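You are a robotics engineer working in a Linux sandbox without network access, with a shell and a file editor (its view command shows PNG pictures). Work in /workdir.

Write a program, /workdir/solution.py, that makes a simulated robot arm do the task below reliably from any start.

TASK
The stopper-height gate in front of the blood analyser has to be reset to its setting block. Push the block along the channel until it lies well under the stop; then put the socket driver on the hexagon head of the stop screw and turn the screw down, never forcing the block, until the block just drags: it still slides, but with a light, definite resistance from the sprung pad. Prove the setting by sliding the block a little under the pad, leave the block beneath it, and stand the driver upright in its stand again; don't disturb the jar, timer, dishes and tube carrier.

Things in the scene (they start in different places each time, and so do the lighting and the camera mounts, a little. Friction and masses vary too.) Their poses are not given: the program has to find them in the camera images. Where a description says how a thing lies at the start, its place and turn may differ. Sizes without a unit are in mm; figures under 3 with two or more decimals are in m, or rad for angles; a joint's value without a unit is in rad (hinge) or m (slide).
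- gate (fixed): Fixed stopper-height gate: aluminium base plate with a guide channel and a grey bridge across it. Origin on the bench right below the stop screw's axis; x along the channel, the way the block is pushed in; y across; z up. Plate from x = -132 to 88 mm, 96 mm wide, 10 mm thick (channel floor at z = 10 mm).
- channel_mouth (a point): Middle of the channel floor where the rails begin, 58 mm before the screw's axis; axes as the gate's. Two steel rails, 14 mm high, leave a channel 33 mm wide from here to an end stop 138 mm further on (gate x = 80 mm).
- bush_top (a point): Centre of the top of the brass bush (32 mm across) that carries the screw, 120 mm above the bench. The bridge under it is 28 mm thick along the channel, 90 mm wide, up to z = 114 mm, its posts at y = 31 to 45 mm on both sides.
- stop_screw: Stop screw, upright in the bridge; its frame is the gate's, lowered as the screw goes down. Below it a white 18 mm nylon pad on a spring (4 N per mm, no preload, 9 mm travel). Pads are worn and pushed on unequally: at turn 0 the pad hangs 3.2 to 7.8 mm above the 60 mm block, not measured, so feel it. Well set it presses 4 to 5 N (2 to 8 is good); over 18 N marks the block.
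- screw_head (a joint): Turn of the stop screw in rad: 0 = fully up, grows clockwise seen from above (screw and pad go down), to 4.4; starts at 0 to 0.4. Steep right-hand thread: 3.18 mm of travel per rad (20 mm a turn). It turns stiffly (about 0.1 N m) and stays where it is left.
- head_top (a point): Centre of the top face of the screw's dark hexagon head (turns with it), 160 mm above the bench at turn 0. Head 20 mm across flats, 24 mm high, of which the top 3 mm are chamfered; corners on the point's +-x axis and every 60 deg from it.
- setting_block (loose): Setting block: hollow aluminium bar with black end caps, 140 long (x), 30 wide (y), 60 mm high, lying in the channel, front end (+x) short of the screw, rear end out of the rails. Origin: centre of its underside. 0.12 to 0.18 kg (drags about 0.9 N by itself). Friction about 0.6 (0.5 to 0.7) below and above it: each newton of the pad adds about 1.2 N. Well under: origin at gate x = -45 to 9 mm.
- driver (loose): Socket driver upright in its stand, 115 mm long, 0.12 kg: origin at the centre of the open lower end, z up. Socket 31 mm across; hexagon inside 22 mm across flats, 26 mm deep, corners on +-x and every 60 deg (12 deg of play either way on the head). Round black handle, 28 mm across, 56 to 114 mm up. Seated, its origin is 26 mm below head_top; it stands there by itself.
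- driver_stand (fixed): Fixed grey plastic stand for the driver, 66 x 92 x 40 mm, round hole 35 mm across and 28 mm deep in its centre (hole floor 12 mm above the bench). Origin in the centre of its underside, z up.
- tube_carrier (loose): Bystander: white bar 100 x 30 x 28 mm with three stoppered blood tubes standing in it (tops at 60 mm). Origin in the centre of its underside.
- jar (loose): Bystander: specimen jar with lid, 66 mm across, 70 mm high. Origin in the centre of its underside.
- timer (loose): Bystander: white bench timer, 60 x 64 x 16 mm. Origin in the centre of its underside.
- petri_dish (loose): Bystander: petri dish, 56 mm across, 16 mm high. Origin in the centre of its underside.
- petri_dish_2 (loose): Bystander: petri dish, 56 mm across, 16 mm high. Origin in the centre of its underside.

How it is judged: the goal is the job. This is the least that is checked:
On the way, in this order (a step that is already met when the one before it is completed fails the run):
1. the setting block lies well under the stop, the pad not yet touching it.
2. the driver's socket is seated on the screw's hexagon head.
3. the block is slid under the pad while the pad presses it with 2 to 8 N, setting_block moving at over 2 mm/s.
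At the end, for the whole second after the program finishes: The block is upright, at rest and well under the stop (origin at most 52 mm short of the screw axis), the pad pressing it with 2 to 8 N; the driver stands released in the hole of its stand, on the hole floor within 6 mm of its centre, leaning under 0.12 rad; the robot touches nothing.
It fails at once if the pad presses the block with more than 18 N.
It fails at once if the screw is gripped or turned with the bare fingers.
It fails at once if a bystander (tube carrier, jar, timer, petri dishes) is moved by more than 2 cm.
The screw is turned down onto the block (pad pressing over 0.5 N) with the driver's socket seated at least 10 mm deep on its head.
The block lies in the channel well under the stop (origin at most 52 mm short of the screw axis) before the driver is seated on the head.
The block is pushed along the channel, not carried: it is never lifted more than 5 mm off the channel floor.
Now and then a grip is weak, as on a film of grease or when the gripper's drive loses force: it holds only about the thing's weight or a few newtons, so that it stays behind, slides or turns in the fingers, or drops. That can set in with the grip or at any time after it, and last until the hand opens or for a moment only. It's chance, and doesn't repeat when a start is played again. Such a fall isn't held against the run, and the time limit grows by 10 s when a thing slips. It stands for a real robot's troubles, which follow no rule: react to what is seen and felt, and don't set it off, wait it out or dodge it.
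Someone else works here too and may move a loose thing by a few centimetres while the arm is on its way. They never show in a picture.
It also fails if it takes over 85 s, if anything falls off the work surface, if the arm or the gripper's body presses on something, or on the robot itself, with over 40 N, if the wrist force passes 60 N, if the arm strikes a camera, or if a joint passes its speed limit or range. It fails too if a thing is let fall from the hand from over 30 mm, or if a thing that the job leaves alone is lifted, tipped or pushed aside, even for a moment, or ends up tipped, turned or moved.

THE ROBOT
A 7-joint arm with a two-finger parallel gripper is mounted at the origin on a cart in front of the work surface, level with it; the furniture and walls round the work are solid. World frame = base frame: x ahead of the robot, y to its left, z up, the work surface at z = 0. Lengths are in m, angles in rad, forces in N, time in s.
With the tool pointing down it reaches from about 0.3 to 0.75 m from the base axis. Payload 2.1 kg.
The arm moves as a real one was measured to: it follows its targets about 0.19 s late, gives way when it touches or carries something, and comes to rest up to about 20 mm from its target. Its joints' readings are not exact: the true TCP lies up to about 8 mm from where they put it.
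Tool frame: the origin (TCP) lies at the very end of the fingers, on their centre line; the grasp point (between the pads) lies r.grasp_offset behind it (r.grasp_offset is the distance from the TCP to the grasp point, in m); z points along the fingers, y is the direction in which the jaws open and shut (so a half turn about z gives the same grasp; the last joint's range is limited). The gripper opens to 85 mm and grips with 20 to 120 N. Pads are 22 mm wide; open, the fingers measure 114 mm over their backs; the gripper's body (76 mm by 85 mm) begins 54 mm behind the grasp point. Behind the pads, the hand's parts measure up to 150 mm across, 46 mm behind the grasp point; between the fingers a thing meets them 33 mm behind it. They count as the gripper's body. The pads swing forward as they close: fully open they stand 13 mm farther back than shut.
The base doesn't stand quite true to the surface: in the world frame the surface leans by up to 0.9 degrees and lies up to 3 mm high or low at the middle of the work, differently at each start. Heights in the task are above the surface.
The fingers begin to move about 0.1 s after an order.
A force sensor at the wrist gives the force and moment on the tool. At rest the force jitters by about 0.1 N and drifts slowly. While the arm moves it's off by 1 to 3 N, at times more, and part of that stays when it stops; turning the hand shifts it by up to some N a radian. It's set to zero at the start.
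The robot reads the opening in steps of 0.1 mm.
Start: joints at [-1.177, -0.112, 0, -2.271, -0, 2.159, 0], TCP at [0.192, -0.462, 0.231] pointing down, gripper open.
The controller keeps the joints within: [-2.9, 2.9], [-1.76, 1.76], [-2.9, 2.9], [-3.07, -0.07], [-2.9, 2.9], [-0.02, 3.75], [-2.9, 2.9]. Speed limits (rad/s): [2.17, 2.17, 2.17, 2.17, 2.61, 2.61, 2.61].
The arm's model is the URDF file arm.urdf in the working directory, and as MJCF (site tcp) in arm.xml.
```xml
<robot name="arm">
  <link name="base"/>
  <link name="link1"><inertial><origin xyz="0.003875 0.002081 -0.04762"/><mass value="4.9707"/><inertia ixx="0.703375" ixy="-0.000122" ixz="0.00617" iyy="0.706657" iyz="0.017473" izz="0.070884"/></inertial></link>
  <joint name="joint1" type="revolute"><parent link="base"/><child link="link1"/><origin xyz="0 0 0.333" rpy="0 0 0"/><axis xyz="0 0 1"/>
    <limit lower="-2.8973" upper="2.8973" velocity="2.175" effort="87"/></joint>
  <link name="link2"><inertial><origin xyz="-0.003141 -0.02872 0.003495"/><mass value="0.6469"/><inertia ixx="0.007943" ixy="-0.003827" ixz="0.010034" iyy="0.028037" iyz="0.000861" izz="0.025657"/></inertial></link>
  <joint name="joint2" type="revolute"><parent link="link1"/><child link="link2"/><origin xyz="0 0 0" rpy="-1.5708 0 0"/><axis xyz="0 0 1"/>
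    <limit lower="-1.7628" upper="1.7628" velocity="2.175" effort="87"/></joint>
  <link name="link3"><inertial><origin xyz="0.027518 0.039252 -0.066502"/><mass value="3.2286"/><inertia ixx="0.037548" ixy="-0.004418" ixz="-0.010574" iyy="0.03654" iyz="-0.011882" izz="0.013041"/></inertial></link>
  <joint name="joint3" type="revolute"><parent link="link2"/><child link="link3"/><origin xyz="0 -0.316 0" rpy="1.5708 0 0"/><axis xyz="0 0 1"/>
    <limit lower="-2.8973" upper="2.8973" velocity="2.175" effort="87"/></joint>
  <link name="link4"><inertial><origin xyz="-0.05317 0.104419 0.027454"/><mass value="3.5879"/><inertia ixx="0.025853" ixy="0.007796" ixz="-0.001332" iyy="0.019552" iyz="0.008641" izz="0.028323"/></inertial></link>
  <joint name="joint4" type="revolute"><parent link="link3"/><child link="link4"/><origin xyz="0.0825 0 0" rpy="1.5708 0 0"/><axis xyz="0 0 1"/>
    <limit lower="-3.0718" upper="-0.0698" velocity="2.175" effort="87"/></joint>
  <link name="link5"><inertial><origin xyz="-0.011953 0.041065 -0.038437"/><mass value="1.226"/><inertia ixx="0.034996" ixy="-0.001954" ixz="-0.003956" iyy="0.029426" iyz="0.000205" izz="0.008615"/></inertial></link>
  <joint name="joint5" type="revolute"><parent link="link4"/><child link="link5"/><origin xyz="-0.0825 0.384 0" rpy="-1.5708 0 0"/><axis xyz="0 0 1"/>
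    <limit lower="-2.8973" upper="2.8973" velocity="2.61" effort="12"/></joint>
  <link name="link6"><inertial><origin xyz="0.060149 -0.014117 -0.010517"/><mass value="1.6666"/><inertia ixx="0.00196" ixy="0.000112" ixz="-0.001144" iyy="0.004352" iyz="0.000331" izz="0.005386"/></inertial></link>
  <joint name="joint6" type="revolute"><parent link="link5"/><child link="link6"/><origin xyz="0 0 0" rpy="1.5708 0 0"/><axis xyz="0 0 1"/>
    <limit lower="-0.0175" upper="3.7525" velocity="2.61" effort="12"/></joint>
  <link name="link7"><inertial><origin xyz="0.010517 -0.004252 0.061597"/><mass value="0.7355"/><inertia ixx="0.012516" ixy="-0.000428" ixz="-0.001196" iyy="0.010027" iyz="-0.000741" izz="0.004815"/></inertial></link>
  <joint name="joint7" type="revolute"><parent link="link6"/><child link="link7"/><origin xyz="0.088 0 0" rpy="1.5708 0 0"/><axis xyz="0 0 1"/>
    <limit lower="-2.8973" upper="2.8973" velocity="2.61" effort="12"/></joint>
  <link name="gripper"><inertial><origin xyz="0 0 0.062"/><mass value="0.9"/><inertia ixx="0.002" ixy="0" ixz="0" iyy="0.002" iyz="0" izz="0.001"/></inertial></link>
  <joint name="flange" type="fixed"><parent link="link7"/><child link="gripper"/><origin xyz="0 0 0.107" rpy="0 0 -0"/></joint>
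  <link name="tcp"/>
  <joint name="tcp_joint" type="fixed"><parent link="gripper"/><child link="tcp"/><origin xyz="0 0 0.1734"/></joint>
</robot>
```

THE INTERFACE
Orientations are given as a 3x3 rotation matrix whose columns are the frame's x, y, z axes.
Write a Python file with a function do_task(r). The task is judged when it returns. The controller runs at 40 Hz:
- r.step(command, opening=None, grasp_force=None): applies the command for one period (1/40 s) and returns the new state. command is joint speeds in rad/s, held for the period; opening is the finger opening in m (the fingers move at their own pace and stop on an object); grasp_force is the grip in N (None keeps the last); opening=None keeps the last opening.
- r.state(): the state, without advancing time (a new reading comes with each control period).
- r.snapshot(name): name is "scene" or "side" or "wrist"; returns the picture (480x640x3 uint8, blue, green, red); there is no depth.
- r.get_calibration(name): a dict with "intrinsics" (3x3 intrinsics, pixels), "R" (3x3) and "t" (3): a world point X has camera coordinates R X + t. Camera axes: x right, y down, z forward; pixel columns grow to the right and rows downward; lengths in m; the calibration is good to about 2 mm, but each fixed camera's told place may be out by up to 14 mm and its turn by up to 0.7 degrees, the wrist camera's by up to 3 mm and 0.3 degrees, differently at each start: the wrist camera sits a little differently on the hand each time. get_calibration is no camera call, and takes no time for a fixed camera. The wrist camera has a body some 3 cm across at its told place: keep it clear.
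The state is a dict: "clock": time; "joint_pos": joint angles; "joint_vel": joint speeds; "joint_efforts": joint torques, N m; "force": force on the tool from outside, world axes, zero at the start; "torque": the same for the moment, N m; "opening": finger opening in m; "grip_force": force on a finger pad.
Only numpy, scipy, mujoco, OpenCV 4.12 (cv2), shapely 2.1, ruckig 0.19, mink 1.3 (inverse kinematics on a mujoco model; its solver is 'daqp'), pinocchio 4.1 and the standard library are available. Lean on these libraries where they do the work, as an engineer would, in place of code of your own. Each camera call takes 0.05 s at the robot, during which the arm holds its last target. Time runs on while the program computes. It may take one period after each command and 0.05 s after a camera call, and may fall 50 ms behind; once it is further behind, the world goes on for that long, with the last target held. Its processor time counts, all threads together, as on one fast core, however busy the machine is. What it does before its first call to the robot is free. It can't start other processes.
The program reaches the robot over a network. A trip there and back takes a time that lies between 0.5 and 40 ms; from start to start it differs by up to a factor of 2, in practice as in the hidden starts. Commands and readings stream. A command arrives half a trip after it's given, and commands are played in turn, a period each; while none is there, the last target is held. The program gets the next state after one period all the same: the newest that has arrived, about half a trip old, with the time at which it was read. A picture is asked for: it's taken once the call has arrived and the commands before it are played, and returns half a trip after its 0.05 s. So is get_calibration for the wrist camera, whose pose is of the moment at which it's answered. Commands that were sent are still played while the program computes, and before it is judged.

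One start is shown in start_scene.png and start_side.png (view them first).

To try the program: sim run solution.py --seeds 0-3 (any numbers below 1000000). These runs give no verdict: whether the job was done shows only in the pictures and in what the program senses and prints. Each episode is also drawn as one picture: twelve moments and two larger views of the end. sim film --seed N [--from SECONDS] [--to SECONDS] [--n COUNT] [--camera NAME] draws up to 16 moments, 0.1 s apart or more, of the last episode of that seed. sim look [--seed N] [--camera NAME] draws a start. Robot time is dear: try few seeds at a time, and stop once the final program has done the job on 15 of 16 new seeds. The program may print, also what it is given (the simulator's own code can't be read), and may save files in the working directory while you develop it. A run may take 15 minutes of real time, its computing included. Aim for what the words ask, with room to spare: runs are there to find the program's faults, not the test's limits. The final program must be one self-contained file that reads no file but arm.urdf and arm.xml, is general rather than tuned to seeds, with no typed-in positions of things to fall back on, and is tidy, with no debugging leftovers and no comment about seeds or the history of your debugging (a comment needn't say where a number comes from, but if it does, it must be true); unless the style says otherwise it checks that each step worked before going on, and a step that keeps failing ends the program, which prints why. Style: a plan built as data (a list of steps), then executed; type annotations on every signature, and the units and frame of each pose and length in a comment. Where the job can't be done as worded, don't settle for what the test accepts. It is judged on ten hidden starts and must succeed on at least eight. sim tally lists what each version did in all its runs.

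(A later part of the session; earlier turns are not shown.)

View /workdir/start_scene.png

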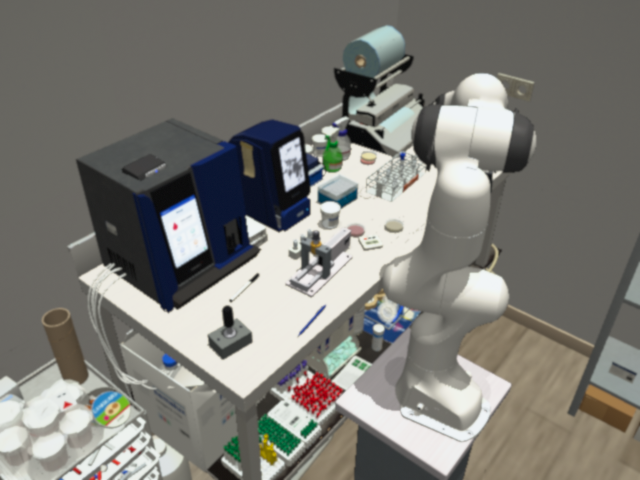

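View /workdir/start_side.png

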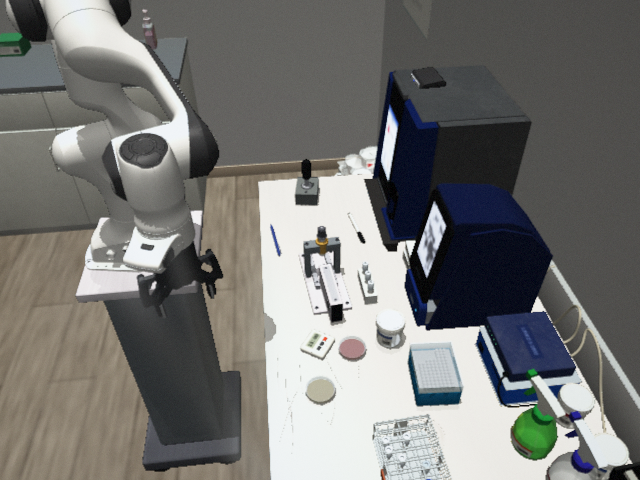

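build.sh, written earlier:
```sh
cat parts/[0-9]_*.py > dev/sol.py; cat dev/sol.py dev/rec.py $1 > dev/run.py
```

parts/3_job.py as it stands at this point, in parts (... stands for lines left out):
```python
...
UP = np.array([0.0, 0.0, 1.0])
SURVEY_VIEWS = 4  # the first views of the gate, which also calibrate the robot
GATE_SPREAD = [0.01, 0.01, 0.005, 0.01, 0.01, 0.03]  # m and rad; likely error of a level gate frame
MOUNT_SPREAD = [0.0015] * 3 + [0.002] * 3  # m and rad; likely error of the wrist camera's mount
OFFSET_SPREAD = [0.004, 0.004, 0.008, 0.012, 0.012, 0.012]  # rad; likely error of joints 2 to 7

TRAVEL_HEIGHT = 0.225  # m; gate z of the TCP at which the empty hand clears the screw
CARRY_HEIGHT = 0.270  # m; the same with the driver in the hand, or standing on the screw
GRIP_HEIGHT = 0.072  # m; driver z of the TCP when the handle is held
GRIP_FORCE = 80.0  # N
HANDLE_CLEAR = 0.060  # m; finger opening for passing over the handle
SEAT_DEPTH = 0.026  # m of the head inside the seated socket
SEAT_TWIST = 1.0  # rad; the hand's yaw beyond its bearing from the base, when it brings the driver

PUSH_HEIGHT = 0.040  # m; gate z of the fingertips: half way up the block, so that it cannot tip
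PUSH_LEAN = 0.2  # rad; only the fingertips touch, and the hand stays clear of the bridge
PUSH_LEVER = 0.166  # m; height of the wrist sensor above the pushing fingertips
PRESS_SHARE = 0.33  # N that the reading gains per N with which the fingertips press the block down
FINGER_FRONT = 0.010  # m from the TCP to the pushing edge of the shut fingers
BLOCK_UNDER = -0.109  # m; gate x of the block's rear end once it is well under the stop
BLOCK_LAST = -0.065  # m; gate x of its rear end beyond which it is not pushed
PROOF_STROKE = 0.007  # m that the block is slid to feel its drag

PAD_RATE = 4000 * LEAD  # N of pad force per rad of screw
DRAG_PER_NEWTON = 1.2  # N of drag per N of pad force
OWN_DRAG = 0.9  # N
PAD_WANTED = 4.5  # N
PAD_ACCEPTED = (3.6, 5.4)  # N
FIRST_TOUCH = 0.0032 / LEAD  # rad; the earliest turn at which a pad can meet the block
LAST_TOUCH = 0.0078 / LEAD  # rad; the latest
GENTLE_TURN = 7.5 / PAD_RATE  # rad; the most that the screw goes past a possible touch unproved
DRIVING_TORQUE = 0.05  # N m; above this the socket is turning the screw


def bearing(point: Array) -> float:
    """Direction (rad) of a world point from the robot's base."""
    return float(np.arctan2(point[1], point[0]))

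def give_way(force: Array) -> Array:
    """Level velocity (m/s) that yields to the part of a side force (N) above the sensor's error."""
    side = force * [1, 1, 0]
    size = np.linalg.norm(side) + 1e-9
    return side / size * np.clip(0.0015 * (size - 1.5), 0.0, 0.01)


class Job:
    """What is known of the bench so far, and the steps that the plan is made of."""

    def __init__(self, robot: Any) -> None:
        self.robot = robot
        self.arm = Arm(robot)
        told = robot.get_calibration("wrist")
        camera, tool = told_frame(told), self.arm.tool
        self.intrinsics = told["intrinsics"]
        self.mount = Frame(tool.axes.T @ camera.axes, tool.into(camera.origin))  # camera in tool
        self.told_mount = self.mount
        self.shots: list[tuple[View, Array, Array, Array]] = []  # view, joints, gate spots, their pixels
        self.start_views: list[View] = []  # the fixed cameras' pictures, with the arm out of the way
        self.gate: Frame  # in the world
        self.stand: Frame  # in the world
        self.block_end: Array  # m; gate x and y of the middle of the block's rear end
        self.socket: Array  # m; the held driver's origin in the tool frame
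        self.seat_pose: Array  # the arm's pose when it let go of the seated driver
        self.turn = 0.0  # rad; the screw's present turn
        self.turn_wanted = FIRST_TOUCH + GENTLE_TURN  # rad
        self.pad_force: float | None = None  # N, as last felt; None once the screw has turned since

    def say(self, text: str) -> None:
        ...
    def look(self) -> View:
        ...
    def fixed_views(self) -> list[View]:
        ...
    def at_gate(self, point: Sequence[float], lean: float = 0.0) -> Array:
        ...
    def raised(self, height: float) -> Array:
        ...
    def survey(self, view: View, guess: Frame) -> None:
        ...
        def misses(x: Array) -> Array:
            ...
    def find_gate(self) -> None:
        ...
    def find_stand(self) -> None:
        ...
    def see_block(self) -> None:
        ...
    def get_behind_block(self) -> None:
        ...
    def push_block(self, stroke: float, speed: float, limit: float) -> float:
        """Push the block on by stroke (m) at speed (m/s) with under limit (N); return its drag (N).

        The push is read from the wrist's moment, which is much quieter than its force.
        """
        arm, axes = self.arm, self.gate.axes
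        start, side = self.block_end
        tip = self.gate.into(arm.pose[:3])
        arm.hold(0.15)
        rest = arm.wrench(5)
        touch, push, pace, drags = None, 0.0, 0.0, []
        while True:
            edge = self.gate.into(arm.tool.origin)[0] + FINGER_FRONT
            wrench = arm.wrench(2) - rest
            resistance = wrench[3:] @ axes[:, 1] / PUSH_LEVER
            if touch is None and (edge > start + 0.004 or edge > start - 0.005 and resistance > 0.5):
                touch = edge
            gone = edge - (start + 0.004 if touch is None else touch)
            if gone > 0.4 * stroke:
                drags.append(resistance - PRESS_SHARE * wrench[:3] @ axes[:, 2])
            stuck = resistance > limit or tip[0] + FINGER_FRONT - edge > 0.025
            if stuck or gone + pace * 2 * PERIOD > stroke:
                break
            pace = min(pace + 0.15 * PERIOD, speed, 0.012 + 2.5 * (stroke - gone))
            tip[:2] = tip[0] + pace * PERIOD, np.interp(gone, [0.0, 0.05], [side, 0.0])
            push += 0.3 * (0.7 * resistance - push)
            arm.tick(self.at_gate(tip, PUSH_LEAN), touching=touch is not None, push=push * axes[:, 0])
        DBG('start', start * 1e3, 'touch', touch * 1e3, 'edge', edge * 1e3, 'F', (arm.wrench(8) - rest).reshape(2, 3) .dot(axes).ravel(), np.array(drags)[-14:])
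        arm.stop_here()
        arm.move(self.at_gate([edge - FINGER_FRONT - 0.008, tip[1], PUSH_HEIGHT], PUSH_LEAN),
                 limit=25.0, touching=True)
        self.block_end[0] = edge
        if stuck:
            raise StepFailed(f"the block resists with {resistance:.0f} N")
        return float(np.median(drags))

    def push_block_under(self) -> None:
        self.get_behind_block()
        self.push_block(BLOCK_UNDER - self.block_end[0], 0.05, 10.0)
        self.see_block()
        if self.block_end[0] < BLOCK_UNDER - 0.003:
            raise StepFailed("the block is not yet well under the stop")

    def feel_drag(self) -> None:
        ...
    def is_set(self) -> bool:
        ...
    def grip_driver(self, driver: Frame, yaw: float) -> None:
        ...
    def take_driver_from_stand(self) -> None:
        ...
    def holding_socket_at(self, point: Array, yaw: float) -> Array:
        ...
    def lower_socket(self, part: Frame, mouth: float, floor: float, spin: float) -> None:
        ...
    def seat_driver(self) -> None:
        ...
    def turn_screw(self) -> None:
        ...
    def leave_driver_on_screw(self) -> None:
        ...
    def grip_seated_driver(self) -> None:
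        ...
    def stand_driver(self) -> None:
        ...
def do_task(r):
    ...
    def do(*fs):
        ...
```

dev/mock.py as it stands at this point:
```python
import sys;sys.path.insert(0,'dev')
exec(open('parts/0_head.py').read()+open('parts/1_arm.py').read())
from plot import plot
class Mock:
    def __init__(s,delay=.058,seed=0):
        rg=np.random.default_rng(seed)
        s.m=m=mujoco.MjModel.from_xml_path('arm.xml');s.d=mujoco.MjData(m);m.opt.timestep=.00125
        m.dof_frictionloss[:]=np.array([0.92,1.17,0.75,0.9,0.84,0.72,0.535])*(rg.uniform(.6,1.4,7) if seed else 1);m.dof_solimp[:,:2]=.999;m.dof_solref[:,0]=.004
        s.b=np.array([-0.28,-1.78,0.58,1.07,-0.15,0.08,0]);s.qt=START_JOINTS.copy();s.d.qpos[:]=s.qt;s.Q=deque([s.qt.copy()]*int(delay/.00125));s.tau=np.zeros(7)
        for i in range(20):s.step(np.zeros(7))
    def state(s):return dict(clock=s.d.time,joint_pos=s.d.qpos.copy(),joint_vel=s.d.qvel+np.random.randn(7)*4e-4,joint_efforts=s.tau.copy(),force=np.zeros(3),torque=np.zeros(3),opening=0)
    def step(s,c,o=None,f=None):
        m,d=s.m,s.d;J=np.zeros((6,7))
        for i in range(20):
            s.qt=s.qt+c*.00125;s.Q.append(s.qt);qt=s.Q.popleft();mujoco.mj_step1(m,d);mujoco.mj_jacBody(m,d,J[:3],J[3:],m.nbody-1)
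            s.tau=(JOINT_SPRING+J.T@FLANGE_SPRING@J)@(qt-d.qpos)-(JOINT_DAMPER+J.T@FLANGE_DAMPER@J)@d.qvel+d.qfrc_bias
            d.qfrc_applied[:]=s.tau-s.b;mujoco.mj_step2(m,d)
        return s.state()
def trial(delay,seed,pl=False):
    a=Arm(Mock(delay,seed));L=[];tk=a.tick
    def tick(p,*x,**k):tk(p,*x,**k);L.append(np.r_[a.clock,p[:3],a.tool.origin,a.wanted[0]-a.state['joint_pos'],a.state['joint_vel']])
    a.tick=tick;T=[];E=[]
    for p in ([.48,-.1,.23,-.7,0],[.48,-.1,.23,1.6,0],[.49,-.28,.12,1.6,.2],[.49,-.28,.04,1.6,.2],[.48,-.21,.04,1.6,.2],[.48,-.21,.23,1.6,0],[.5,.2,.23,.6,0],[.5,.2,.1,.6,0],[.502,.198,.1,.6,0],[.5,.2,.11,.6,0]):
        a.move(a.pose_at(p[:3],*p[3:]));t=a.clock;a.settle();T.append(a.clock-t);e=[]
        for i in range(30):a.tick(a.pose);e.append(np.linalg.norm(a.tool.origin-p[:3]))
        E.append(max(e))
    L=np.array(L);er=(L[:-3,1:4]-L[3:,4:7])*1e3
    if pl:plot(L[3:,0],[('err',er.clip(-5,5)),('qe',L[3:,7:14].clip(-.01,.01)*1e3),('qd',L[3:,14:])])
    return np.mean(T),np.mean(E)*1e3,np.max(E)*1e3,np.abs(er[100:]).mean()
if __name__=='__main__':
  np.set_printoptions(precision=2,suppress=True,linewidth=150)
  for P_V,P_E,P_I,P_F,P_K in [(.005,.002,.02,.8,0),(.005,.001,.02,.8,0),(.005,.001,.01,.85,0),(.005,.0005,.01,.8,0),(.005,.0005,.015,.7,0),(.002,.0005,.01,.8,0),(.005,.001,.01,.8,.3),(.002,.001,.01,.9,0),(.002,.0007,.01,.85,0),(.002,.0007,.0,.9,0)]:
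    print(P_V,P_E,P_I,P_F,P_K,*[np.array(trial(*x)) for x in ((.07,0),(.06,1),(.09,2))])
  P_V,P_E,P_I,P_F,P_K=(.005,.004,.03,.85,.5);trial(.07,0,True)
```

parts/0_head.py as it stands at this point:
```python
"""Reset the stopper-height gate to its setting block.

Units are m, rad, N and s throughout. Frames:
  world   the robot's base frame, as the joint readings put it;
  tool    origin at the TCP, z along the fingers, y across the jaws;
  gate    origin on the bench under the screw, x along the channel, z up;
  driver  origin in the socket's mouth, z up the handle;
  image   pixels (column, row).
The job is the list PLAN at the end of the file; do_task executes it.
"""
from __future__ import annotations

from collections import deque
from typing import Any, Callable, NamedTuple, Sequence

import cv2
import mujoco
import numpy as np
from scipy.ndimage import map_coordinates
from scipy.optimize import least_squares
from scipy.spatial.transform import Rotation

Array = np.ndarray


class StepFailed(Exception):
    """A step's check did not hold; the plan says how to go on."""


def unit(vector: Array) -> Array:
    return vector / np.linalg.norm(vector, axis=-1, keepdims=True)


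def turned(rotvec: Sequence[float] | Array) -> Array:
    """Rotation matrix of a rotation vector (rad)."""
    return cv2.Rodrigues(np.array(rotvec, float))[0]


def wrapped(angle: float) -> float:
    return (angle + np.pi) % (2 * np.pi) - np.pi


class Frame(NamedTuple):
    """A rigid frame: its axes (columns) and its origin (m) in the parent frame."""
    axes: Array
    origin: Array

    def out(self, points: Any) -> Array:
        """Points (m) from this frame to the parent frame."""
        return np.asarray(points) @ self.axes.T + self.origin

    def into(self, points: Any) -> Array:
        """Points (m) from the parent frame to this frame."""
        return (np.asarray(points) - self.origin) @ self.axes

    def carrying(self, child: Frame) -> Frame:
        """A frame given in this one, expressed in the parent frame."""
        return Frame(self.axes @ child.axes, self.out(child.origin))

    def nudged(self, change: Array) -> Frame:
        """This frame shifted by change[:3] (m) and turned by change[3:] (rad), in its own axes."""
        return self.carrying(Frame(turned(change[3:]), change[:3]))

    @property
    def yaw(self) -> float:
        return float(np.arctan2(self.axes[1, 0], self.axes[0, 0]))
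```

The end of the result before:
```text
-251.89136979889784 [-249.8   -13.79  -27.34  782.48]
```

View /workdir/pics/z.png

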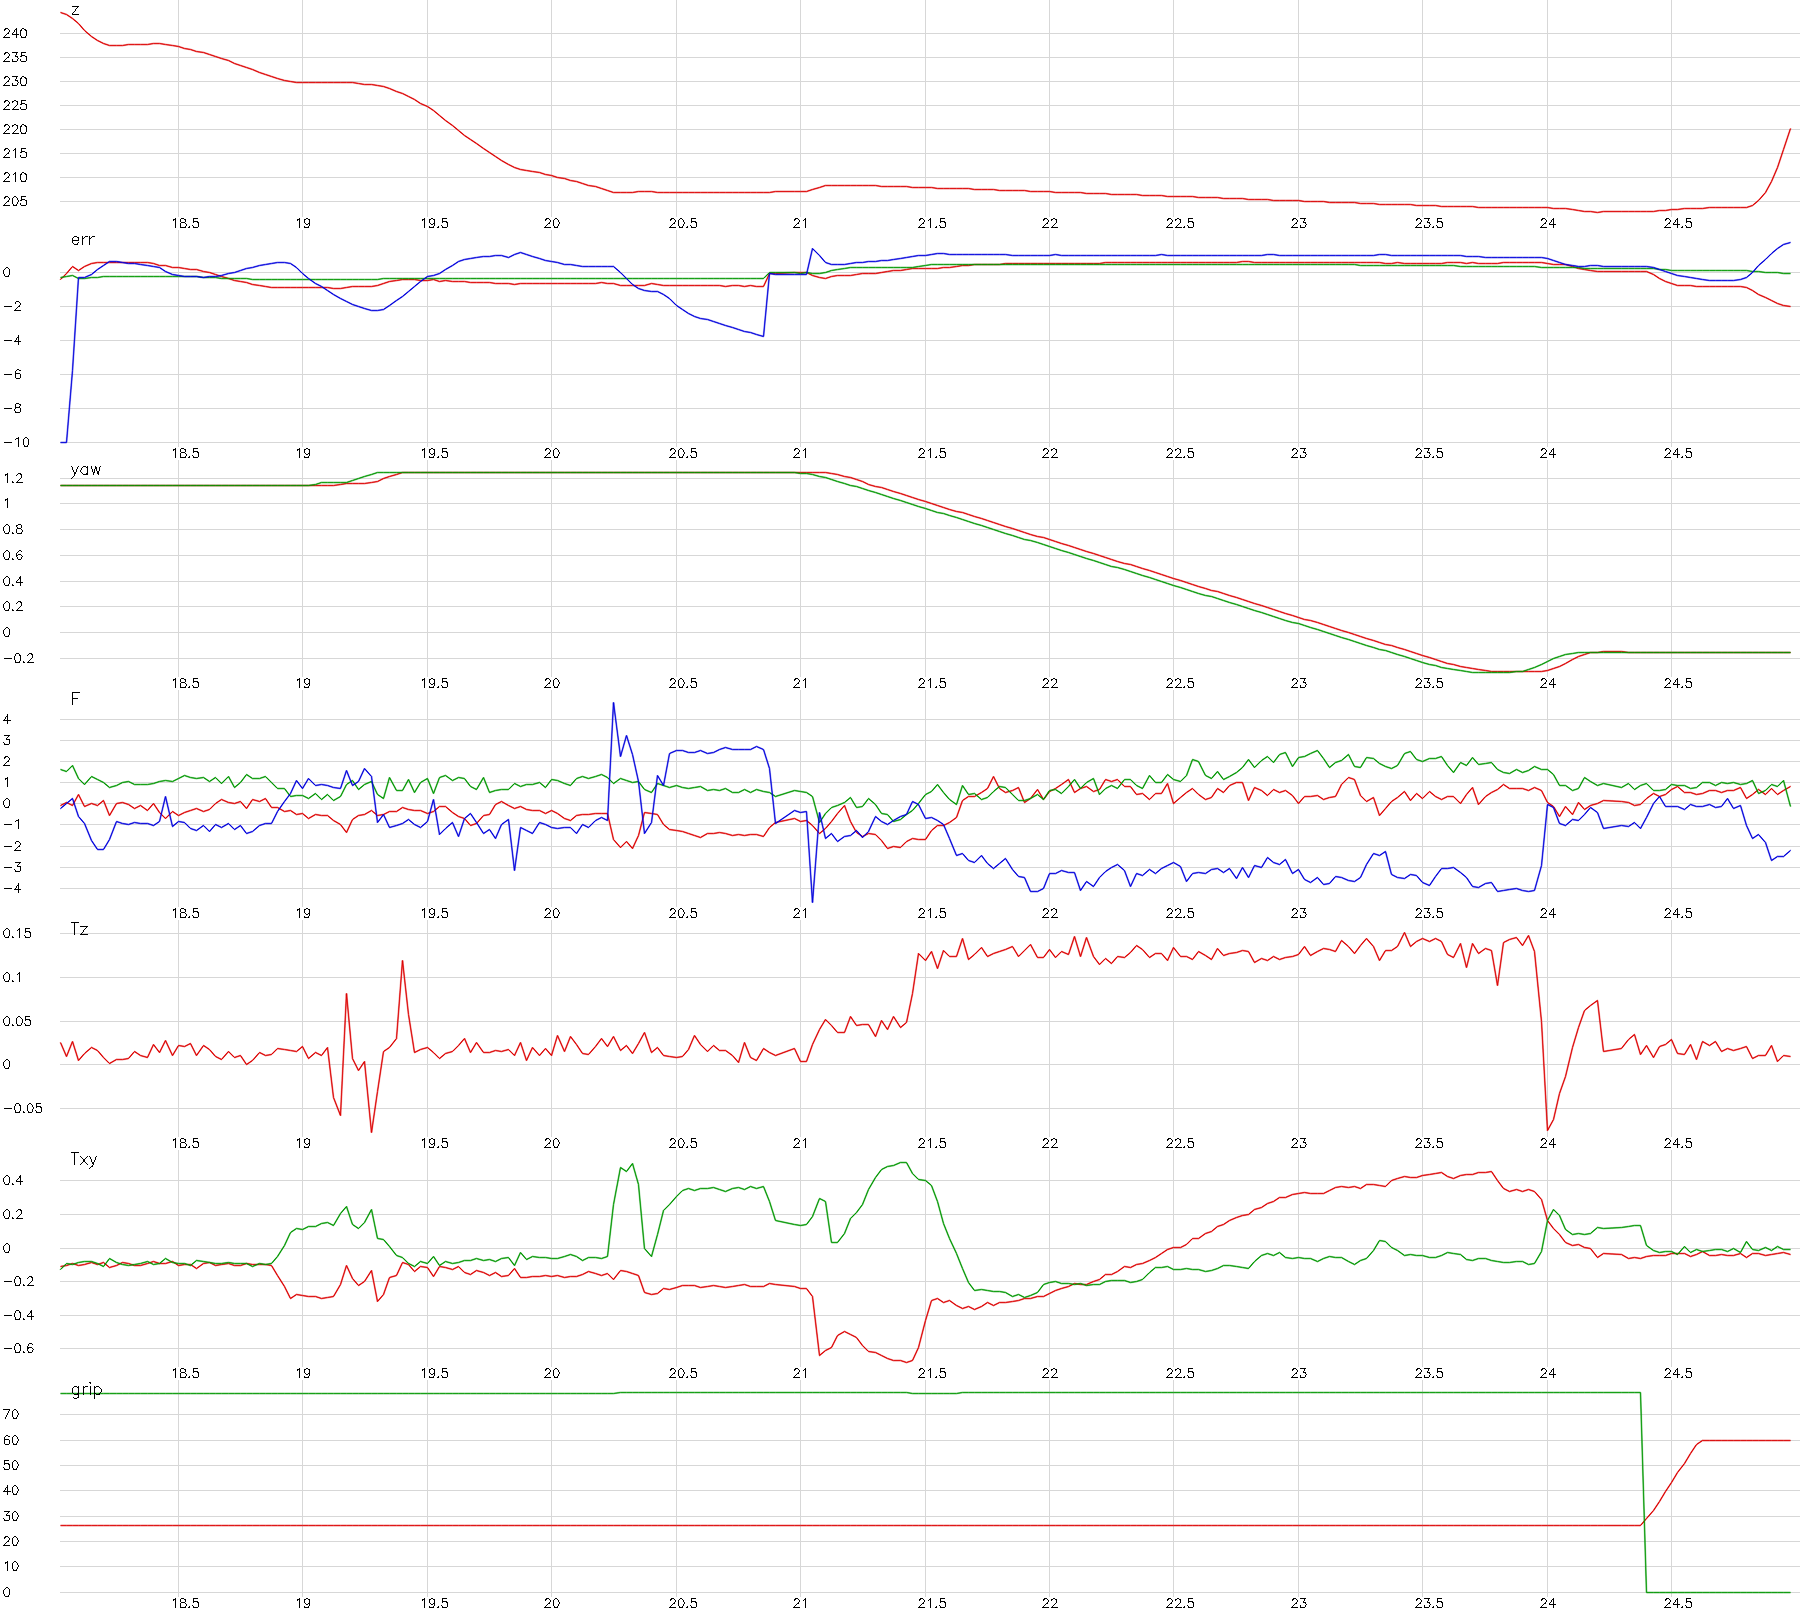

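```bash
cd /workdir; cat >> parts/2_vision.py <<'E'
def handle_slide(view: View, driver: Frame) -> float | None:
    """How far (m) the held driver hangs below this world frame, from its handle's lower edge."""
    points, normals = handle_outline(view, driver)
    downward = unit(np.diff(view.pixels(driver.out([[0, 0, 0.1], [0, 0, 0]])), axis=0)[0])
    lower = normals @ downward > 0.5
    slides = np.arange(-0.016, 0.042, 0.0005)
    pixels = view.pixels(driver.out(points[lower] - slides[:, None, None] * [0, 0, 1]))
    inside, outside, deep = (sample(view.shade, pixels + k * normals[lower]) for k in (-1.5, 1.5, -5))
    rises = np.median(outside - inside, axis=1)
    black = np.median(deep, axis=1)
    rises[black > black.min() + 0.4] = 0.0
    DBG('slide', slides[rises.argmax()] * 1e3, float(rises.max()))
    return float(slides[rises.argmax()]) if rises.max() > 0.12 else None


E
python3 - <<'E'
s=open('parts/3_job.py').read()
s=s.replace("PUSH_LEVER = 0.166  # m; height of the wrist sensor above the pushing fingertips","PUSH_LEVER = 0.252  # m; wrist moment per N of push at the fingertips, as measured").replace("PRESS_SHARE = 0.33","PRESS_SHARE = 0.35")
s=s.replace("BLOCK_UNDER = -0.109","BLOCK_UNDER = -0.110").replace("PROOF_STROKE = 0.007","PROOF_STROKE = 0.006").replace("SEAT_TWIST = 1.0","SEAT_TWIST = 1.4").replace("BLOCK_LAST = -0.065","BLOCK_LAST = -0.064")
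s=s.replace("PAD_ACCEPTED = (3.6, 5.4)  # N\n","""PAD_WELL_SET = (3.9, 5.1)  # N, as felt
PAD_GOOD = (2.8, 6.4)  # N, as felt; within 2 to 8 N whatever the friction
LAST_ROUND = 61.0  # s; after this there is no time to improve on a setting that is good
""")
s=s.replace("DRIVING_TORQUE = 0.05  # N m; above this the socket is turning the screw","DRIVING_TORQUE = 0.055  # N m; above this the socket is turning the screw\nIDLE_TURN = 0.7  # rad; more than this without that torque is no longer the socket's play")
s=s.replace("""        self.seat_pose: Array  # the arm's pose when it let go of the seated driver
""","""        self.rest = np.zeros(6)  # N and N m, world; the wrist's reading before the socket touches
""").replace("""        self.pad_force: float | None = None  # N, as last felt; None once the screw has turned since
""","")
s=s[:s.index("    def push_block_under")]+'''    def block_is_under(self) -> bool:
        return self.block_end[0] > BLOCK_UNDER - 0.003

    def push_block_under(self) -> None:
        if self.block_is_under():
            return
        self.get_behind_block()
        self.push_block(max(BLOCK_UNDER - self.block_end[0], 0.003), 0.05, 10.0)
        self.see_block()
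        if not self.block_is_under():
            raise StepFailed("the block is not yet well under the stop")

    def prove_setting(self) -> None:
        """Slide the block a little; unless it drags as it should, choose the next turn and fail."""
        self.get_behind_block()
        stroke = max(PROOF_STROKE, BLOCK_UNDER - self.block_end[0])
        if self.block_end[0] + stroke > BLOCK_LAST:
            raise GiveUp("the block has no room left to slide in")
        drag = self.push_block(stroke, 0.014, 18.0)
        pad = max(drag - OWN_DRAG, 0.0) / DRAG_PER_NEWTON
        felt = f"at {self.turn:.2f} rad the block drags with {drag:.1f} N: the pad presses {pad:.1f} N"
        low, high = PAD_WELL_SET if self.arm.clock < LAST_ROUND else PAD_GOOD
        if not low <= pad <= high:
            self.turn_wanted = next_turn(self.turn, pad)
            raise StepFailed(felt)
        self.see_block()
        if not self.block_is_under():
            raise StepFailed("the block is no longer well under the stop")
        self.say(f"{felt}; block at gate x = {1000 * (self.block_end[0] + BLOCK_SIZE[0] / 2):.0f} mm")

    # The driver

    def in_stand(self) -> Frame:
        """The driver's frame in the world when it stands in the middle of its stand."""
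        return Frame(self.stand.axes, self.stand.out([0, 0, HOLE_FLOOR]))

    def on_screw(self) -> Frame:
        """The driver's frame in the world when it is seated on the screw."""
        return Frame(self.gate.axes, self.gate.out([0, 0, HEAD_TOP - LEAD * self.turn - SEAT_DEPTH]))

    def in_hand(self) -> Frame:
        """The held driver's frame in the world."""
        return self.arm.tool.carrying(self.held)

    def holding(self) -> bool:
        return self.arm.opening == 0.0 and 0.022 < self.arm.state["opening"] < 0.032

    def see_held_driver(self) -> float:
        """Check that the driver is in the hand and update its place there; return its slip (m)."""
        view = self.look()
        slide = handle_slide(view, self.in_hand()) if self.holding() else None
        if slide is None:
            raise StepFailed("the driver is not in the hand")
        if abs(slide) < 0.003:
            return 0.0
        self.held = Frame(self.held.axes, self.held.out([0, 0, -slide]))
        self.say(f"the driver has slid {1000 * slide:.0f} mm down in the fingers")
        return slide

    def grip_driver(self, driver: Frame) -> None:
        """From above the standing driver (world frame), check where its handle is and take hold."""
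        arm = self.arm
        seen = locate_handle(self.look(), driver)
        DBG('handle', seen and (seen.origin - driver.origin) * 1e3)
        if seen is None:
            raise StepFailed("the driver's handle is not where it should be")
        arm.move(arm.pose_at(seen.out([0, 0, GRIP_HEIGHT]), arm.pose[3]), pace=0.8, limit=8.0)
        arm.settle()
        self.held, self.rest = arm.tool.relating(seen), arm.wrench(4)
        arm.fingers(0.0, GRIP_FORCE)
        if not self.holding():
            raise StepFailed("the fingers did not close on the handle")

    def start_lifting(self) -> None:
        """Lift the driver to where its seat still guides it, and see that it has come along."""
        gripped = self.arm.pose
        self.arm.move(self.raised(self.gate.into(gripped[:3])[2] + 0.012), pace=0.7)
        if self.see_held_driver() or self.arm.state["grip_force"] < GRIP_FORCE / 2:
            raise StepFailed("the grip is weak")

    def let_go(self) -> None:
        """Open the hand and lift it clear of the handle."""
        self.arm.fingers(HANDLE_CLEAR)
        height = self.gate.into(self.arm.pose[:3])[2]
        self.arm.move(self.raised(min(height + 0.068, CARRY_HEIGHT)))

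    def take_driver_from_stand(self) -> None:
        driver = self.in_stand()
        self.arm.opening = HANDLE_CLEAR
        self.arm.move(self.arm.pose_at(driver.out([0, 0, 0.145]), bearing(driver.origin) + SEAT_TWIST))
        self.grip_driver(driver)
        self.start_lifting()

    def grip_seated_driver(self) -> None:
        self.arm.opening = HANDLE_CLEAR
        above = self.at_gate([0, 0, CARRY_HEIGHT + 0.005])
        above[3] = bearing(above) + np.clip(above[3] - bearing(above), -0.8, 1.7)
        self.arm.move(self.raised(CARRY_HEIGHT), above)
        self.grip_driver(self.on_screw())

    def take_driver_from_screw(self) -> None:
        self.grip_seated_driver()
        self.start_lifting()

    def driver_at(self, point: Array, yaw: float) -> Array:
        """The pose that puts the held driver's origin at a world point (m)."""
        pose = self.arm.pose_at(point, yaw)
        pose[:3] -= self.arm.axes_of(pose) @ self.held.origin
        return pose

    def set_driver_down(self, part: Frame, mouth: float, floor: float, spin: float) -> None:
        """Carry the driver to a part's z axis and let it down past z = mouth to z = floor (m).

        It is pressed lightly, and turned at spin (rad/s) for as long as it is held up.
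        """
        arm, yaw = self.arm, bearing(part.origin) + SEAT_TWIST
        arm.move(self.raised(CARRY_HEIGHT + 0.015),
                 self.driver_at(part.out([0, 0, CARRY_HEIGHT + 0.015 - GRIP_HEIGHT]), yaw),
                 self.driver_at(part.out([0, 0, mouth + 0.04]), yaw))
        self.see_held_driver()
        arm.move(self.driver_at(part.out([0, 0, mouth + 0.004]), yaw), pace=0.8, limit=8.0)
        arm.settle()
        self.rest = arm.wrench(4)
        pose, deadline, pressed, blocked = arm.pose.copy(), arm.clock + 5.0, 0, False
        while pressed < 3:
            force = (arm.wrench(2) - self.rest)[:3]
            short = part.into(self.in_hand().origin)[2] - floor
            if arm.clock > deadline or np.linalg.norm(force) > 25.0 or short < -0.012 or not self.holding():
                break
            pressed = pressed + 1 if force[2] > 2.5 and short < 0.004 else 0
            blocked = force[2] > (1.0 if blocked else 1.7) and short > 0.010
            fastest = 0.035 if 0.008 < short < mouth - floor - 0.006 else 0.015
            sink = np.clip(fastest * (1 - force[2] / 4.5), -0.01, fastest)
            pose[:3] += (give_way(force) - sink * part.axes[:, 2]) * PERIOD
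            pose[3] = min(pose[3] + blocked * spin * PERIOD, yaw + 1.25)
            arm.tick(pose, touching=True)
        DBG('bottom', short * 1e3, part.into(self.in_hand().origin) * 1e3, force, 'spun', pose[3] - yaw, 'left', deadline - arm.clock)
        arm.stop_here()
        self.see_held_driver()
        short = part.into(self.in_hand().origin)[2] - floor
        if short > 0.007:
            raise StepFailed(f"the socket stops {1000 * short:.0f} mm short")

    def seat_driver(self) -> None:
        """Put the socket on the head, feeling for the hexagon anticlockwise: away from the block."""
        head = HEAD_TOP - LEAD * self.turn
        self.set_driver_down(self.gate, head, head - SEAT_DEPTH, 0.6)

    def turn_screw(self) -> None:
        """Turn the screw to the wanted turn, counting only the rotation that meets its stiffness."""
        arm = self.arm
        sense = np.sign(self.turn_wanted - self.turn)  # +1 is clockwise and down
        pose, yaw, rate, idle, driving = arm.pose.copy(), arm.tool.yaw, 0.0, 0.0, False
        pose[2] += 0.0015
        TZ = []  # DBG
        while (left := sense * (self.turn_wanted - self.turn)) > rate * LAG * PERIOD:
            wrench = arm.wrench(3) - self.rest
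            swept, yaw = wrapped(yaw - arm.tool.yaw), arm.tool.yaw
            driving = sense * wrench[5] > DRIVING_TORQUE * (0.7 if driving else 1.0)
            TZ.append((driving, wrench[5]))  # DBG
            if driving:
                self.turn += swept
                pose[2] -= LEAD * swept
            else:
                idle += abs(swept)
            if idle > IDLE_TURN or abs(wrench[5]) > 0.5:
                arm.stop_here()
                raise StepFailed("the screw does not follow the hand")
            rate = min(rate + 3.0 * PERIOD, 0.9, 0.2 + 2.5 * left)
            pose[:3] += give_way(wrench[:3]) * PERIOD
            pose[3] -= sense * rate * PERIOD
            arm.tick(pose, touching=True)
        DBG('turned idle', idle, 'Tz', np.median([t for d, t in TZ if d]), np.median([t for d, t in TZ if not d]), 'flips', int(np.abs(np.diff([int(d) for d, t in TZ])).sum()))
        self.turn = self.turn_wanted
        arm.hold(0.1, touching=True)
        arm.move(pose + [0, 0, -0.001, sense * 0.15, 0, 0, 0], touching=True)  # back into the play

    def stand_driver(self) -> None:
        """Stand the driver in its stand if it is in the hand, and see that it stands there."""
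        if self.holding():
            self.set_driver_down(self.stand, STAND_TOP, HOLE_FLOOR, 0.0)
            self.let_go()
        seen = locate_handle(self.look(), self.in_stand())
        if seen is None:
            raise StepFailed("the driver is not standing in its stand")
        off = np.linalg.norm(self.stand.into(seen.origin)[:2])
        self.say(f"the driver stands in its stand, its handle {1000 * off:.1f} mm off the centre")

    def fetch_driver(self) -> None:
        if not self.holding():
            self.arm.move(self.raised(0.32)); self.look(); self.arm.hold(2); self.look(); self.fixed_views()
            raise GiveUp("lost")


'''
s=s.replace("""        self.socket: Array  # m; the held driver's origin in the tool frame""","""        self.held: Frame  # the gripped driver in the tool frame""")
s=s.replace("class Job:",'''def next_turn(turn: float, pad: float) -> float:
    """The screw's turn (rad) to try next, after feeling this pad force (N) at this turn."""
    if pad > 0.5:
        return turn + (PAD_WANTED - pad) / PAD_RATE
    likely_touch = (turn + max(turn + 0.2, LAST_TOUCH)) / 2
    return min(turn + GENTLE_TURN, likely_touch + PAD_WANTED / PAD_RATE)


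class Job:''')
s=s.replace("pace = min(pace + 0.15 * PERIOD, speed, 0.012 + 2.5 * (stroke - gone))","pace = min(pace + 0.15 * PERIOD, speed + 3.0 * max(start - 0.004 - edge, 0.0),\n                       0.012 + 2.5 * (stroke - gone))")
open('parts/3_job.py','w').write(s)
s=open('parts/0_head.py').read()
s=s.replace("def unit(",'''class GiveUp(Exception):
    """The job cannot go on."""


def unit(''').replace("    def nudged",'''    def relating(self, other: Frame) -> Frame:
        """A frame given in the parent frame, expressed in this one."""
        return Frame(self.axes.T @ other.axes, self.into(other.origin))

    def nudged''')
open('parts/0_head.py','w').write(s)
s=open('parts/3_job.py').read()
s=s.replace("        camera, tool = told_frame(told), self.arm.tool\n","").replace("Frame(tool.axes.T @ camera.axes, tool.into(camera.origin))  # camera in tool","self.arm.tool.relating(told_frame(told))  # the wrist camera in the tool frame")
open('parts/3_job.py','w').write(s)
E
cat > parts/4_plan.py <<'E'
# ---------------------------------------------------------------------------- the plan

class Step(NamedTuple):
    """An action that checks its own outcome. When it fails, the remedy is run and it is tried again."""
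    name: str
    action: Callable[[Job], None]
    remedy: Sequence[Step] = ()
    tries: int = 3


LET_GO = Step("let go of the driver", Job.let_go)
PUSH_BLOCK = Step("push the block under the stop", Job.push_block_under)
TAKE_DRIVER = Step("take the driver from its stand", Job.take_driver_from_stand, [LET_GO])
FETCH_DRIVER = Step("fetch the driver if it has fallen", Job.fetch_driver)
STAND_DRIVER = Step("stand the driver in its stand", Job.stand_driver, [FETCH_DRIVER])
GRIP_DRIVER = Step("grip the seated driver", Job.grip_seated_driver, [LET_GO])
TURN_SCREW = Step("turn the screw", Job.turn_screw, [LET_GO, GRIP_DRIVER])

PLAN = [
    Step("find the gate", Job.find_gate),
    PUSH_BLOCK,
    Step("find the stand", Job.find_stand),
    TAKE_DRIVER,
    Step("seat the driver on the screw", Job.seat_driver,
         [FETCH_DRIVER, STAND_DRIVER, PUSH_BLOCK, TAKE_DRIVER]),
    TURN_SCREW,
    LET_GO,
    Step("prove the setting", Job.prove_setting, [GRIP_DRIVER, TURN_SCREW, LET_GO], tries=6),
    Step("take the driver off the screw", Job.take_driver_from_screw, [LET_GO]),
    STAND_DRIVER,
]


def execute(steps: Sequence[Step], job: Job) -> None:
    for step in steps:
        for attempt in range(1, step.tries + 1):
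            job.say(step.name)
            try:
                step.action(job)
                break
            except StepFailed as failure:
                if attempt == step.tries:
                    raise GiveUp(f"could not {step.name} in {attempt} tries: {failure}") from failure
                job.say(f"not yet: {failure}")
            execute(step.remedy, job)


def do_task(r: Any) -> None:
    job = Job(r)
    try:
        execute(PLAN, job)
        job.say("done")
    except GiveUp as reason:
        job.arm.stop_here()
        job.say(f"stopped: {reason}")
E
sed -i "/DBG('survey'/s/DBG(/len(self.shots) == 4 and DBG(/; /DBG('stand score/d" parts/3_job.py parts/2_vision.py; sed -i "s/, np.array(drags)\[-14:\])/, np.array(drags)[-6:])/" parts/3_job.py
sh dev/build.sh; sim run dev/run.py --seeds 2-5
```

```text
seed 2: ran (64.93 s, 0.31 s of it while the program computed)
  peaks (forces smoothed over 0.04 s; joint_speed as a share of its limit): {'wrist_N': 6.87, 'joint_speed': 0.68}
  printed:
      0.0 s  find the gate
      4.2 s  gate at [ 0.51 -0.11  0.  ], yaw 1.42, screw at 0.13 rad
      4.2 s  push the block under the stop
             block [-167.88   -0.25]
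             start -167.878 touch -166.589 edge -109.075 F [-1.14 -0.4  -0.55 -0.01  0.22 -0.  ] [0.99 1.03 1.15 1.24 1.18 1.07]
             survey [ -0.89  -2.85  -1.03  -2.05  -1.41  -0.79  -0.59  -0.94  -3.21  14.19  -7.25 -19.64] left 0.672 46 slope [ 9.31 -1.33]
             block [-108.58    0.18]
     10.0 s  find the stand
     12.2 s  stand at [0.49 0.21 0.  ]
             coarse [ 4.77 12.11 -0.19]
     12.2 s  take the driver from its stand
             handle [-0.12  0.94  0.06]
             slide 0.5 1.571
     16.0 s  seat the driver on the screw
             slide 0.5 1.294
             bottom -0.14 [ -0.58  -0.02 133.45] [-1.16  0.28  4.46] spun 0.525 left 2.425
             slide 1.0 1.077
     22.2 s  turn the screw
             turned idle 0.14 Tz 0.106 0.018 flips 1
     24.7 s  let go of the driver
     25.7 s  prove the setting
             block [-108.58    0.18]
             start -108.58 touch -108.99 edge -103.32 F [-1.15  0.14  0.63  0.01  0.33  0.01] [1.09 1.15 1.11 1.1  1.07 1.04]
     30.9 s  not yet: at 1.60 rad the block drags with 1.1 N: the pad presses 0.2 N
     30.9 s  grip the seated driver
             handle [-0.04 -0.04 -0.07]
     34.6 s  turn the screw
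             turned idle 0.134 Tz 0.105 0.011 flips 1
     36.1 s  let go of the driver
     37.1 s  prove the setting
             block [-101.36   -0.96]
             start -101.36 touch -101.601 edge -95.854 F [-4.79 -0.12  0.34  0.02  1.27  0.01] [4.96 4.98 4.95 4.96 4.91 4.83]
     41.9 s  not yet: at 2.19 rad the block drags with 4.9 N: the pad presses 3.4 N
     41.9 s  grip the seated driver
             handle [-0.39  0.15 -0.05]
     45.8 s  turn the screw
             turned idle 0.137 Tz 0.104 -0.0 flips 1
     46.9 s  let go of the driver
     47.9 s  prove the setting
             block [-94.14  -2.09]
             start -94.14 touch -94.439 edge -88.906 F [-6.61  0.47  0.07  0.13  1.74  0.03] [7.02 6.95 6.83 6.74 6.73 6.71]
             block [-87.11  -1.83]
     53.2 s  at 2.27 rad the block drags with 6.8 N: the pad presses 4.9 N; block at gate x = -17 mm
     53.2 s  take the driver off the screw
             handle [-0.8  -0.07 -0.06]
             slide 0.0 1.11
     57.4 s  stand the driver in its stand
             slide 0.5 1.171
             bottom 0.611 [-0.51 -1.39 12.6 ] [-1.6  -0.39  4.47] spun 0.0 left 3.25
             slide 1.0 1.137
     63.5 s  the driver stands in its stand, its handle 1.5 mm off the centre
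     63.5 s  done
    logs/54367_19427.pk
seed 3: ran (14.78 s, 0.17 s of it while the program computed)
  peaks (forces smoothed over 0.04 s; joint_speed as a share of its limit): {'wrist_N': 2.8, 'joint_speed': 0.67}
  printed:
      0.0 s  find the gate
      4.3 s  gate at [ 0.52 -0.04 -0.  ], yaw 1.58, screw at 0.34 rad
      4.3 s  push the block under the stop
             block [-175.41   -0.23]
             start -175.407 touch -172.935 edge -108.077 F [-0.61 -0.3  -0.44 -0.03  0.21 -0.01] [0.96 1.05 1.06 0.96 0.96 1.06]
             survey [ -0.99   0.17  -0.56   0.32   2.8    0.54   0.69  -2.22   0.89  13.71 -12.71 -19.81] left 0.652 50 slope [  1.46 -12.54]
             block [-108.85    1.97]
     10.2 s  find the stand
     12.4 s  not yet: the wrist camera does not make out the stand
     12.4 s  find the stand
     12.9 s  not yet: the wrist camera does not make out the stand
     12.9 s  find the stand
     13.5 s  stopped: could not find the stand in 3 tries: the wrist camera does not make out the stand
    logs/54367_19427.pk
seed 4: ran (62.68 s, 0.29 s of it while the program computed)
  peaks (forces smoothed over 0.04 s; joint_speed as a share of its limit): {'wrist_N': 8.23, 'joint_speed': 0.67}
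  printed:
      0.0 s  find the gate
      4.2 s  gate at [ 0.51 -0.14  0.  ], yaw 1.42, screw at 0.37 rad
      4.2 s  push the block under the stop
             block [-167.18   -0.18]
             start -167.185 touch -165.949 edge -109.318 F [-0.95  0.54 -0.76 -0.01  0.24 -0.01] [1.15 1.15 1.22 1.27 1.31 1.33]
             survey [ -0.84   0.19  -0.16   0.72   1.35   0.22   0.35   0.29  -7.58  15.11   0.24 -12.49] left 0.651 52 slope [-4.99  7.16]
             block [-108.08    1.83]
     10.1 s  find the stand
     12.2 s  stand at [0.49 0.1  0.  ]
             coarse [0.64 2.69 1.41]
     12.2 s  take the driver from its stand
             handle [ 0.26  0.15 -0.07]
             slide 0.5 0.784
     15.3 s  seat the driver on the screw
             slide 0.5 0.658
             bottom 1.202 [  0.1    0.33 134.02] [-2.36 -0.7   3.96] spun 0.0 left 2.95
             slide 0.5 0.773
     21.0 s  turn the screw
             turned idle 0.032 Tz 0.114 0.008 flips 1
     23.1 s  let go of the driver
     24.1 s  prove the setting
             block [-108.08    1.83]
             start -108.083 touch -108.016 edge -102.514 F [-1.    0.09  0.54  0.03  0.34  0.01] [1.21 1.14 1.12 1.14 1.16 1.19]
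     29.5 s  not yet: at 1.60 rad the block drags with 1.2 N: the pad presses 0.2 N
     29.5 s  grip the seated driver
             handle [ 0.22 -0.35  0.05]
     32.7 s  turn the screw
             turned idle 0.136 Tz 0.113 0.022 flips 1
     34.2 s  let go of the driver
     35.2 s  prove the setting
             block [-100.66   -0.65]
             start -100.662 touch -101.014 edge -95.536 F [-7.77  0.11  0.25  0.07  2.1   0.03] [8.38 8.27 8.18 8.18 8.03]
     40.0 s  not yet: at 2.19 rad the block drags with 8.2 N: the pad presses 6.1 N
     40.0 s  grip the seated driver
             handle [-0.34  0.07  0.01]
     43.2 s  turn the screw
             turned idle 0.353 Tz -0.1 -0.012 flips 1
     44.7 s  let go of the driver
     45.7 s  prove the setting
             block [-93.34  -2.45]
             start -93.339 touch -93.869 edge -88.281 F [-7.31  0.66  1.41  0.29  1.87  0.09] [7.17 7.13 6.95 6.81 6.73]
             block [-86.31  -2.16]
     51.2 s  at 2.06 rad the block drags with 6.9 N: the pad presses 5.0 N; block at gate x = -16 mm
     51.2 s  take the driver off the screw
             handle [-0.19 -0.03  0.04]
             slide 0.0 0.799
     54.8 s  stand the driver in its stand
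             slide 0.5 0.693
             bottom -0.437 [ 0.37  0.53 11.56] [-2.4  -0.56  5.  ] spun 0.0 left 3.25
             slide 0.5 0.777
     61.3 s  the driver stands in its stand, its handle 0.3 mm off the centre
     61.3 s  done
    logs/54367_19427.pk
seed 5: ran (74.76 s, 0.28 s of it while the program computed)
  peaks (forces smoothed over 0.04 s; joint_speed as a share of its limit): {'wrist_N': 7.76, 'joint_speed': 0.68}
  printed:
      0.0 s  find the gate
      4.4 s  gate at [ 0.51 -0.01  0.  ], yaw 1.49, screw at 0.15 rad
      4.4 s  push the block under the stop
             block [-176.17   -0.3 ]
             start -176.171 touch -174.532 edge -108.875 F [-0.83 -0.07  0.83  0.03  0.3   0.  ] [0.95 0.96 0.85 0.83 0.88 0.88]
             survey [ -1.22   1.05   0.47  -2.14  -0.5   -0.62  -0.89  -1.2   -1.25  14.63  -8.68 -20.18] left 0.688 50 slope [11.58 -0.46]
             block [-108.69   -1.47]
     10.4 s  find the stand
     12.4 s  stand at [0.45 0.17 0.  ]
             coarse [ 2.97  2.56 -0.24]
     12.4 s  take the driver from its stand
             handle [ 0.33  0.74 -0.05]
             slide 1.5 0.977
     16.0 s  seat the driver on the screw
             slide 1.0 1.199
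             bottom 0.542 [ -0.66  -0.18 134.06] [-0.6   0.96  3.61] spun 0.63 left 2.575
             slide 1.5 0.923
     21.6 s  turn the screw
             turned idle 0.118 Tz 0.107 0.028 flips 1
     24.0 s  let go of the driver
     25.0 s  prove the setting
             block [-108.64   -2.17]
             start -108.643 touch -109.124 edge -103.621 F [-1.97  0.44  0.83  0.09  0.42  0.03] [1.41 1.45 1.52 1.36 1.25 1.27]
     30.0 s  not yet: at 1.60 rad the block drags with 1.4 N: the pad presses 0.4 N
     30.0 s  grip the seated driver
             handle [0.07 0.01 0.01]
     33.8 s  turn the screw
             turned idle 0.134 Tz 0.093 0.004 flips 1
     35.3 s  let go of the driver
     36.3 s  prove the setting
             block [-101.61   -2.36]
             start -101.611 touch -101.957 edge -96.402 F [-1.81  0.06  0.91  0.07  0.42  0.04] [1.5  1.34 1.25 1.25 1.32 1.26]
     41.0 s  not yet: at 2.19 rad the block drags with 1.3 N: the pad presses 0.3 N
     41.0 s  grip the seated driver
             handle [-0.21 -0.03  0.01]
     44.8 s  turn the screw
             turned idle 0.157 Tz 0.085 -0.006 flips 1
     46.2 s  let go of the driver
     47.2 s  prove the setting
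             block [-94.58  -2.54]
             start -94.579 touch -95.14 edge -89.499 F [-3.6   0.66  0.55  0.15  0.97  0.04] [3.84 3.74 3.69 3.56 3.48 3.44]
     51.9 s  not yet: at 2.67 rad the block drags with 3.6 N: the pad presses 2.3 N
     51.9 s  grip the seated driver
             handle [-0.45 -0.09  0.  ]
     55.7 s  turn the screw
             turned idle 0.139 Tz 0.099 0.002 flips 1
     56.8 s  let go of the driver
     57.8 s  prove the setting
             block [-87.6   -2.03]
             start -87.599 touch -88.096 edge -82.737 F [-7.45  0.88  0.92  0.26  1.91  0.1 ] [7.44 7.4  7.25 7.11 7.08]
             block [-80.62  -1.52]
     63.1 s  at 2.85 rad the block drags with 7.2 N: the pad presses 5.3 N; block at gate x = -11 mm
     63.1 s  take the driver off the screw
             handle [-0.49 -0.05 -0.02]
             slide 0.0 1.093
     67.0 s  stand the driver in its stand
             slide 0.0 1.063
             bottom -0.195 [ 0.2  -1.64 11.81] [-1.21 -0.64  6.17] spun 0.0 left 3.15
             slide 0.5 1.025
     73.4 s  the driver stands in its stand, its handle 2.1 mm off the centre
     73.4 s  done
    logs/54367_19427.pk
seed 2 drawn, picture: /workdir/pics/film_27_2.png
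seed 3 drawn, picture: /workdir/pics/film_27_3.png
seed 4 drawn, picture: /workdir/pics/film_27_4.png
seed 5 drawn, picture: /workdir/pics/film_27_5.png
4 run
```

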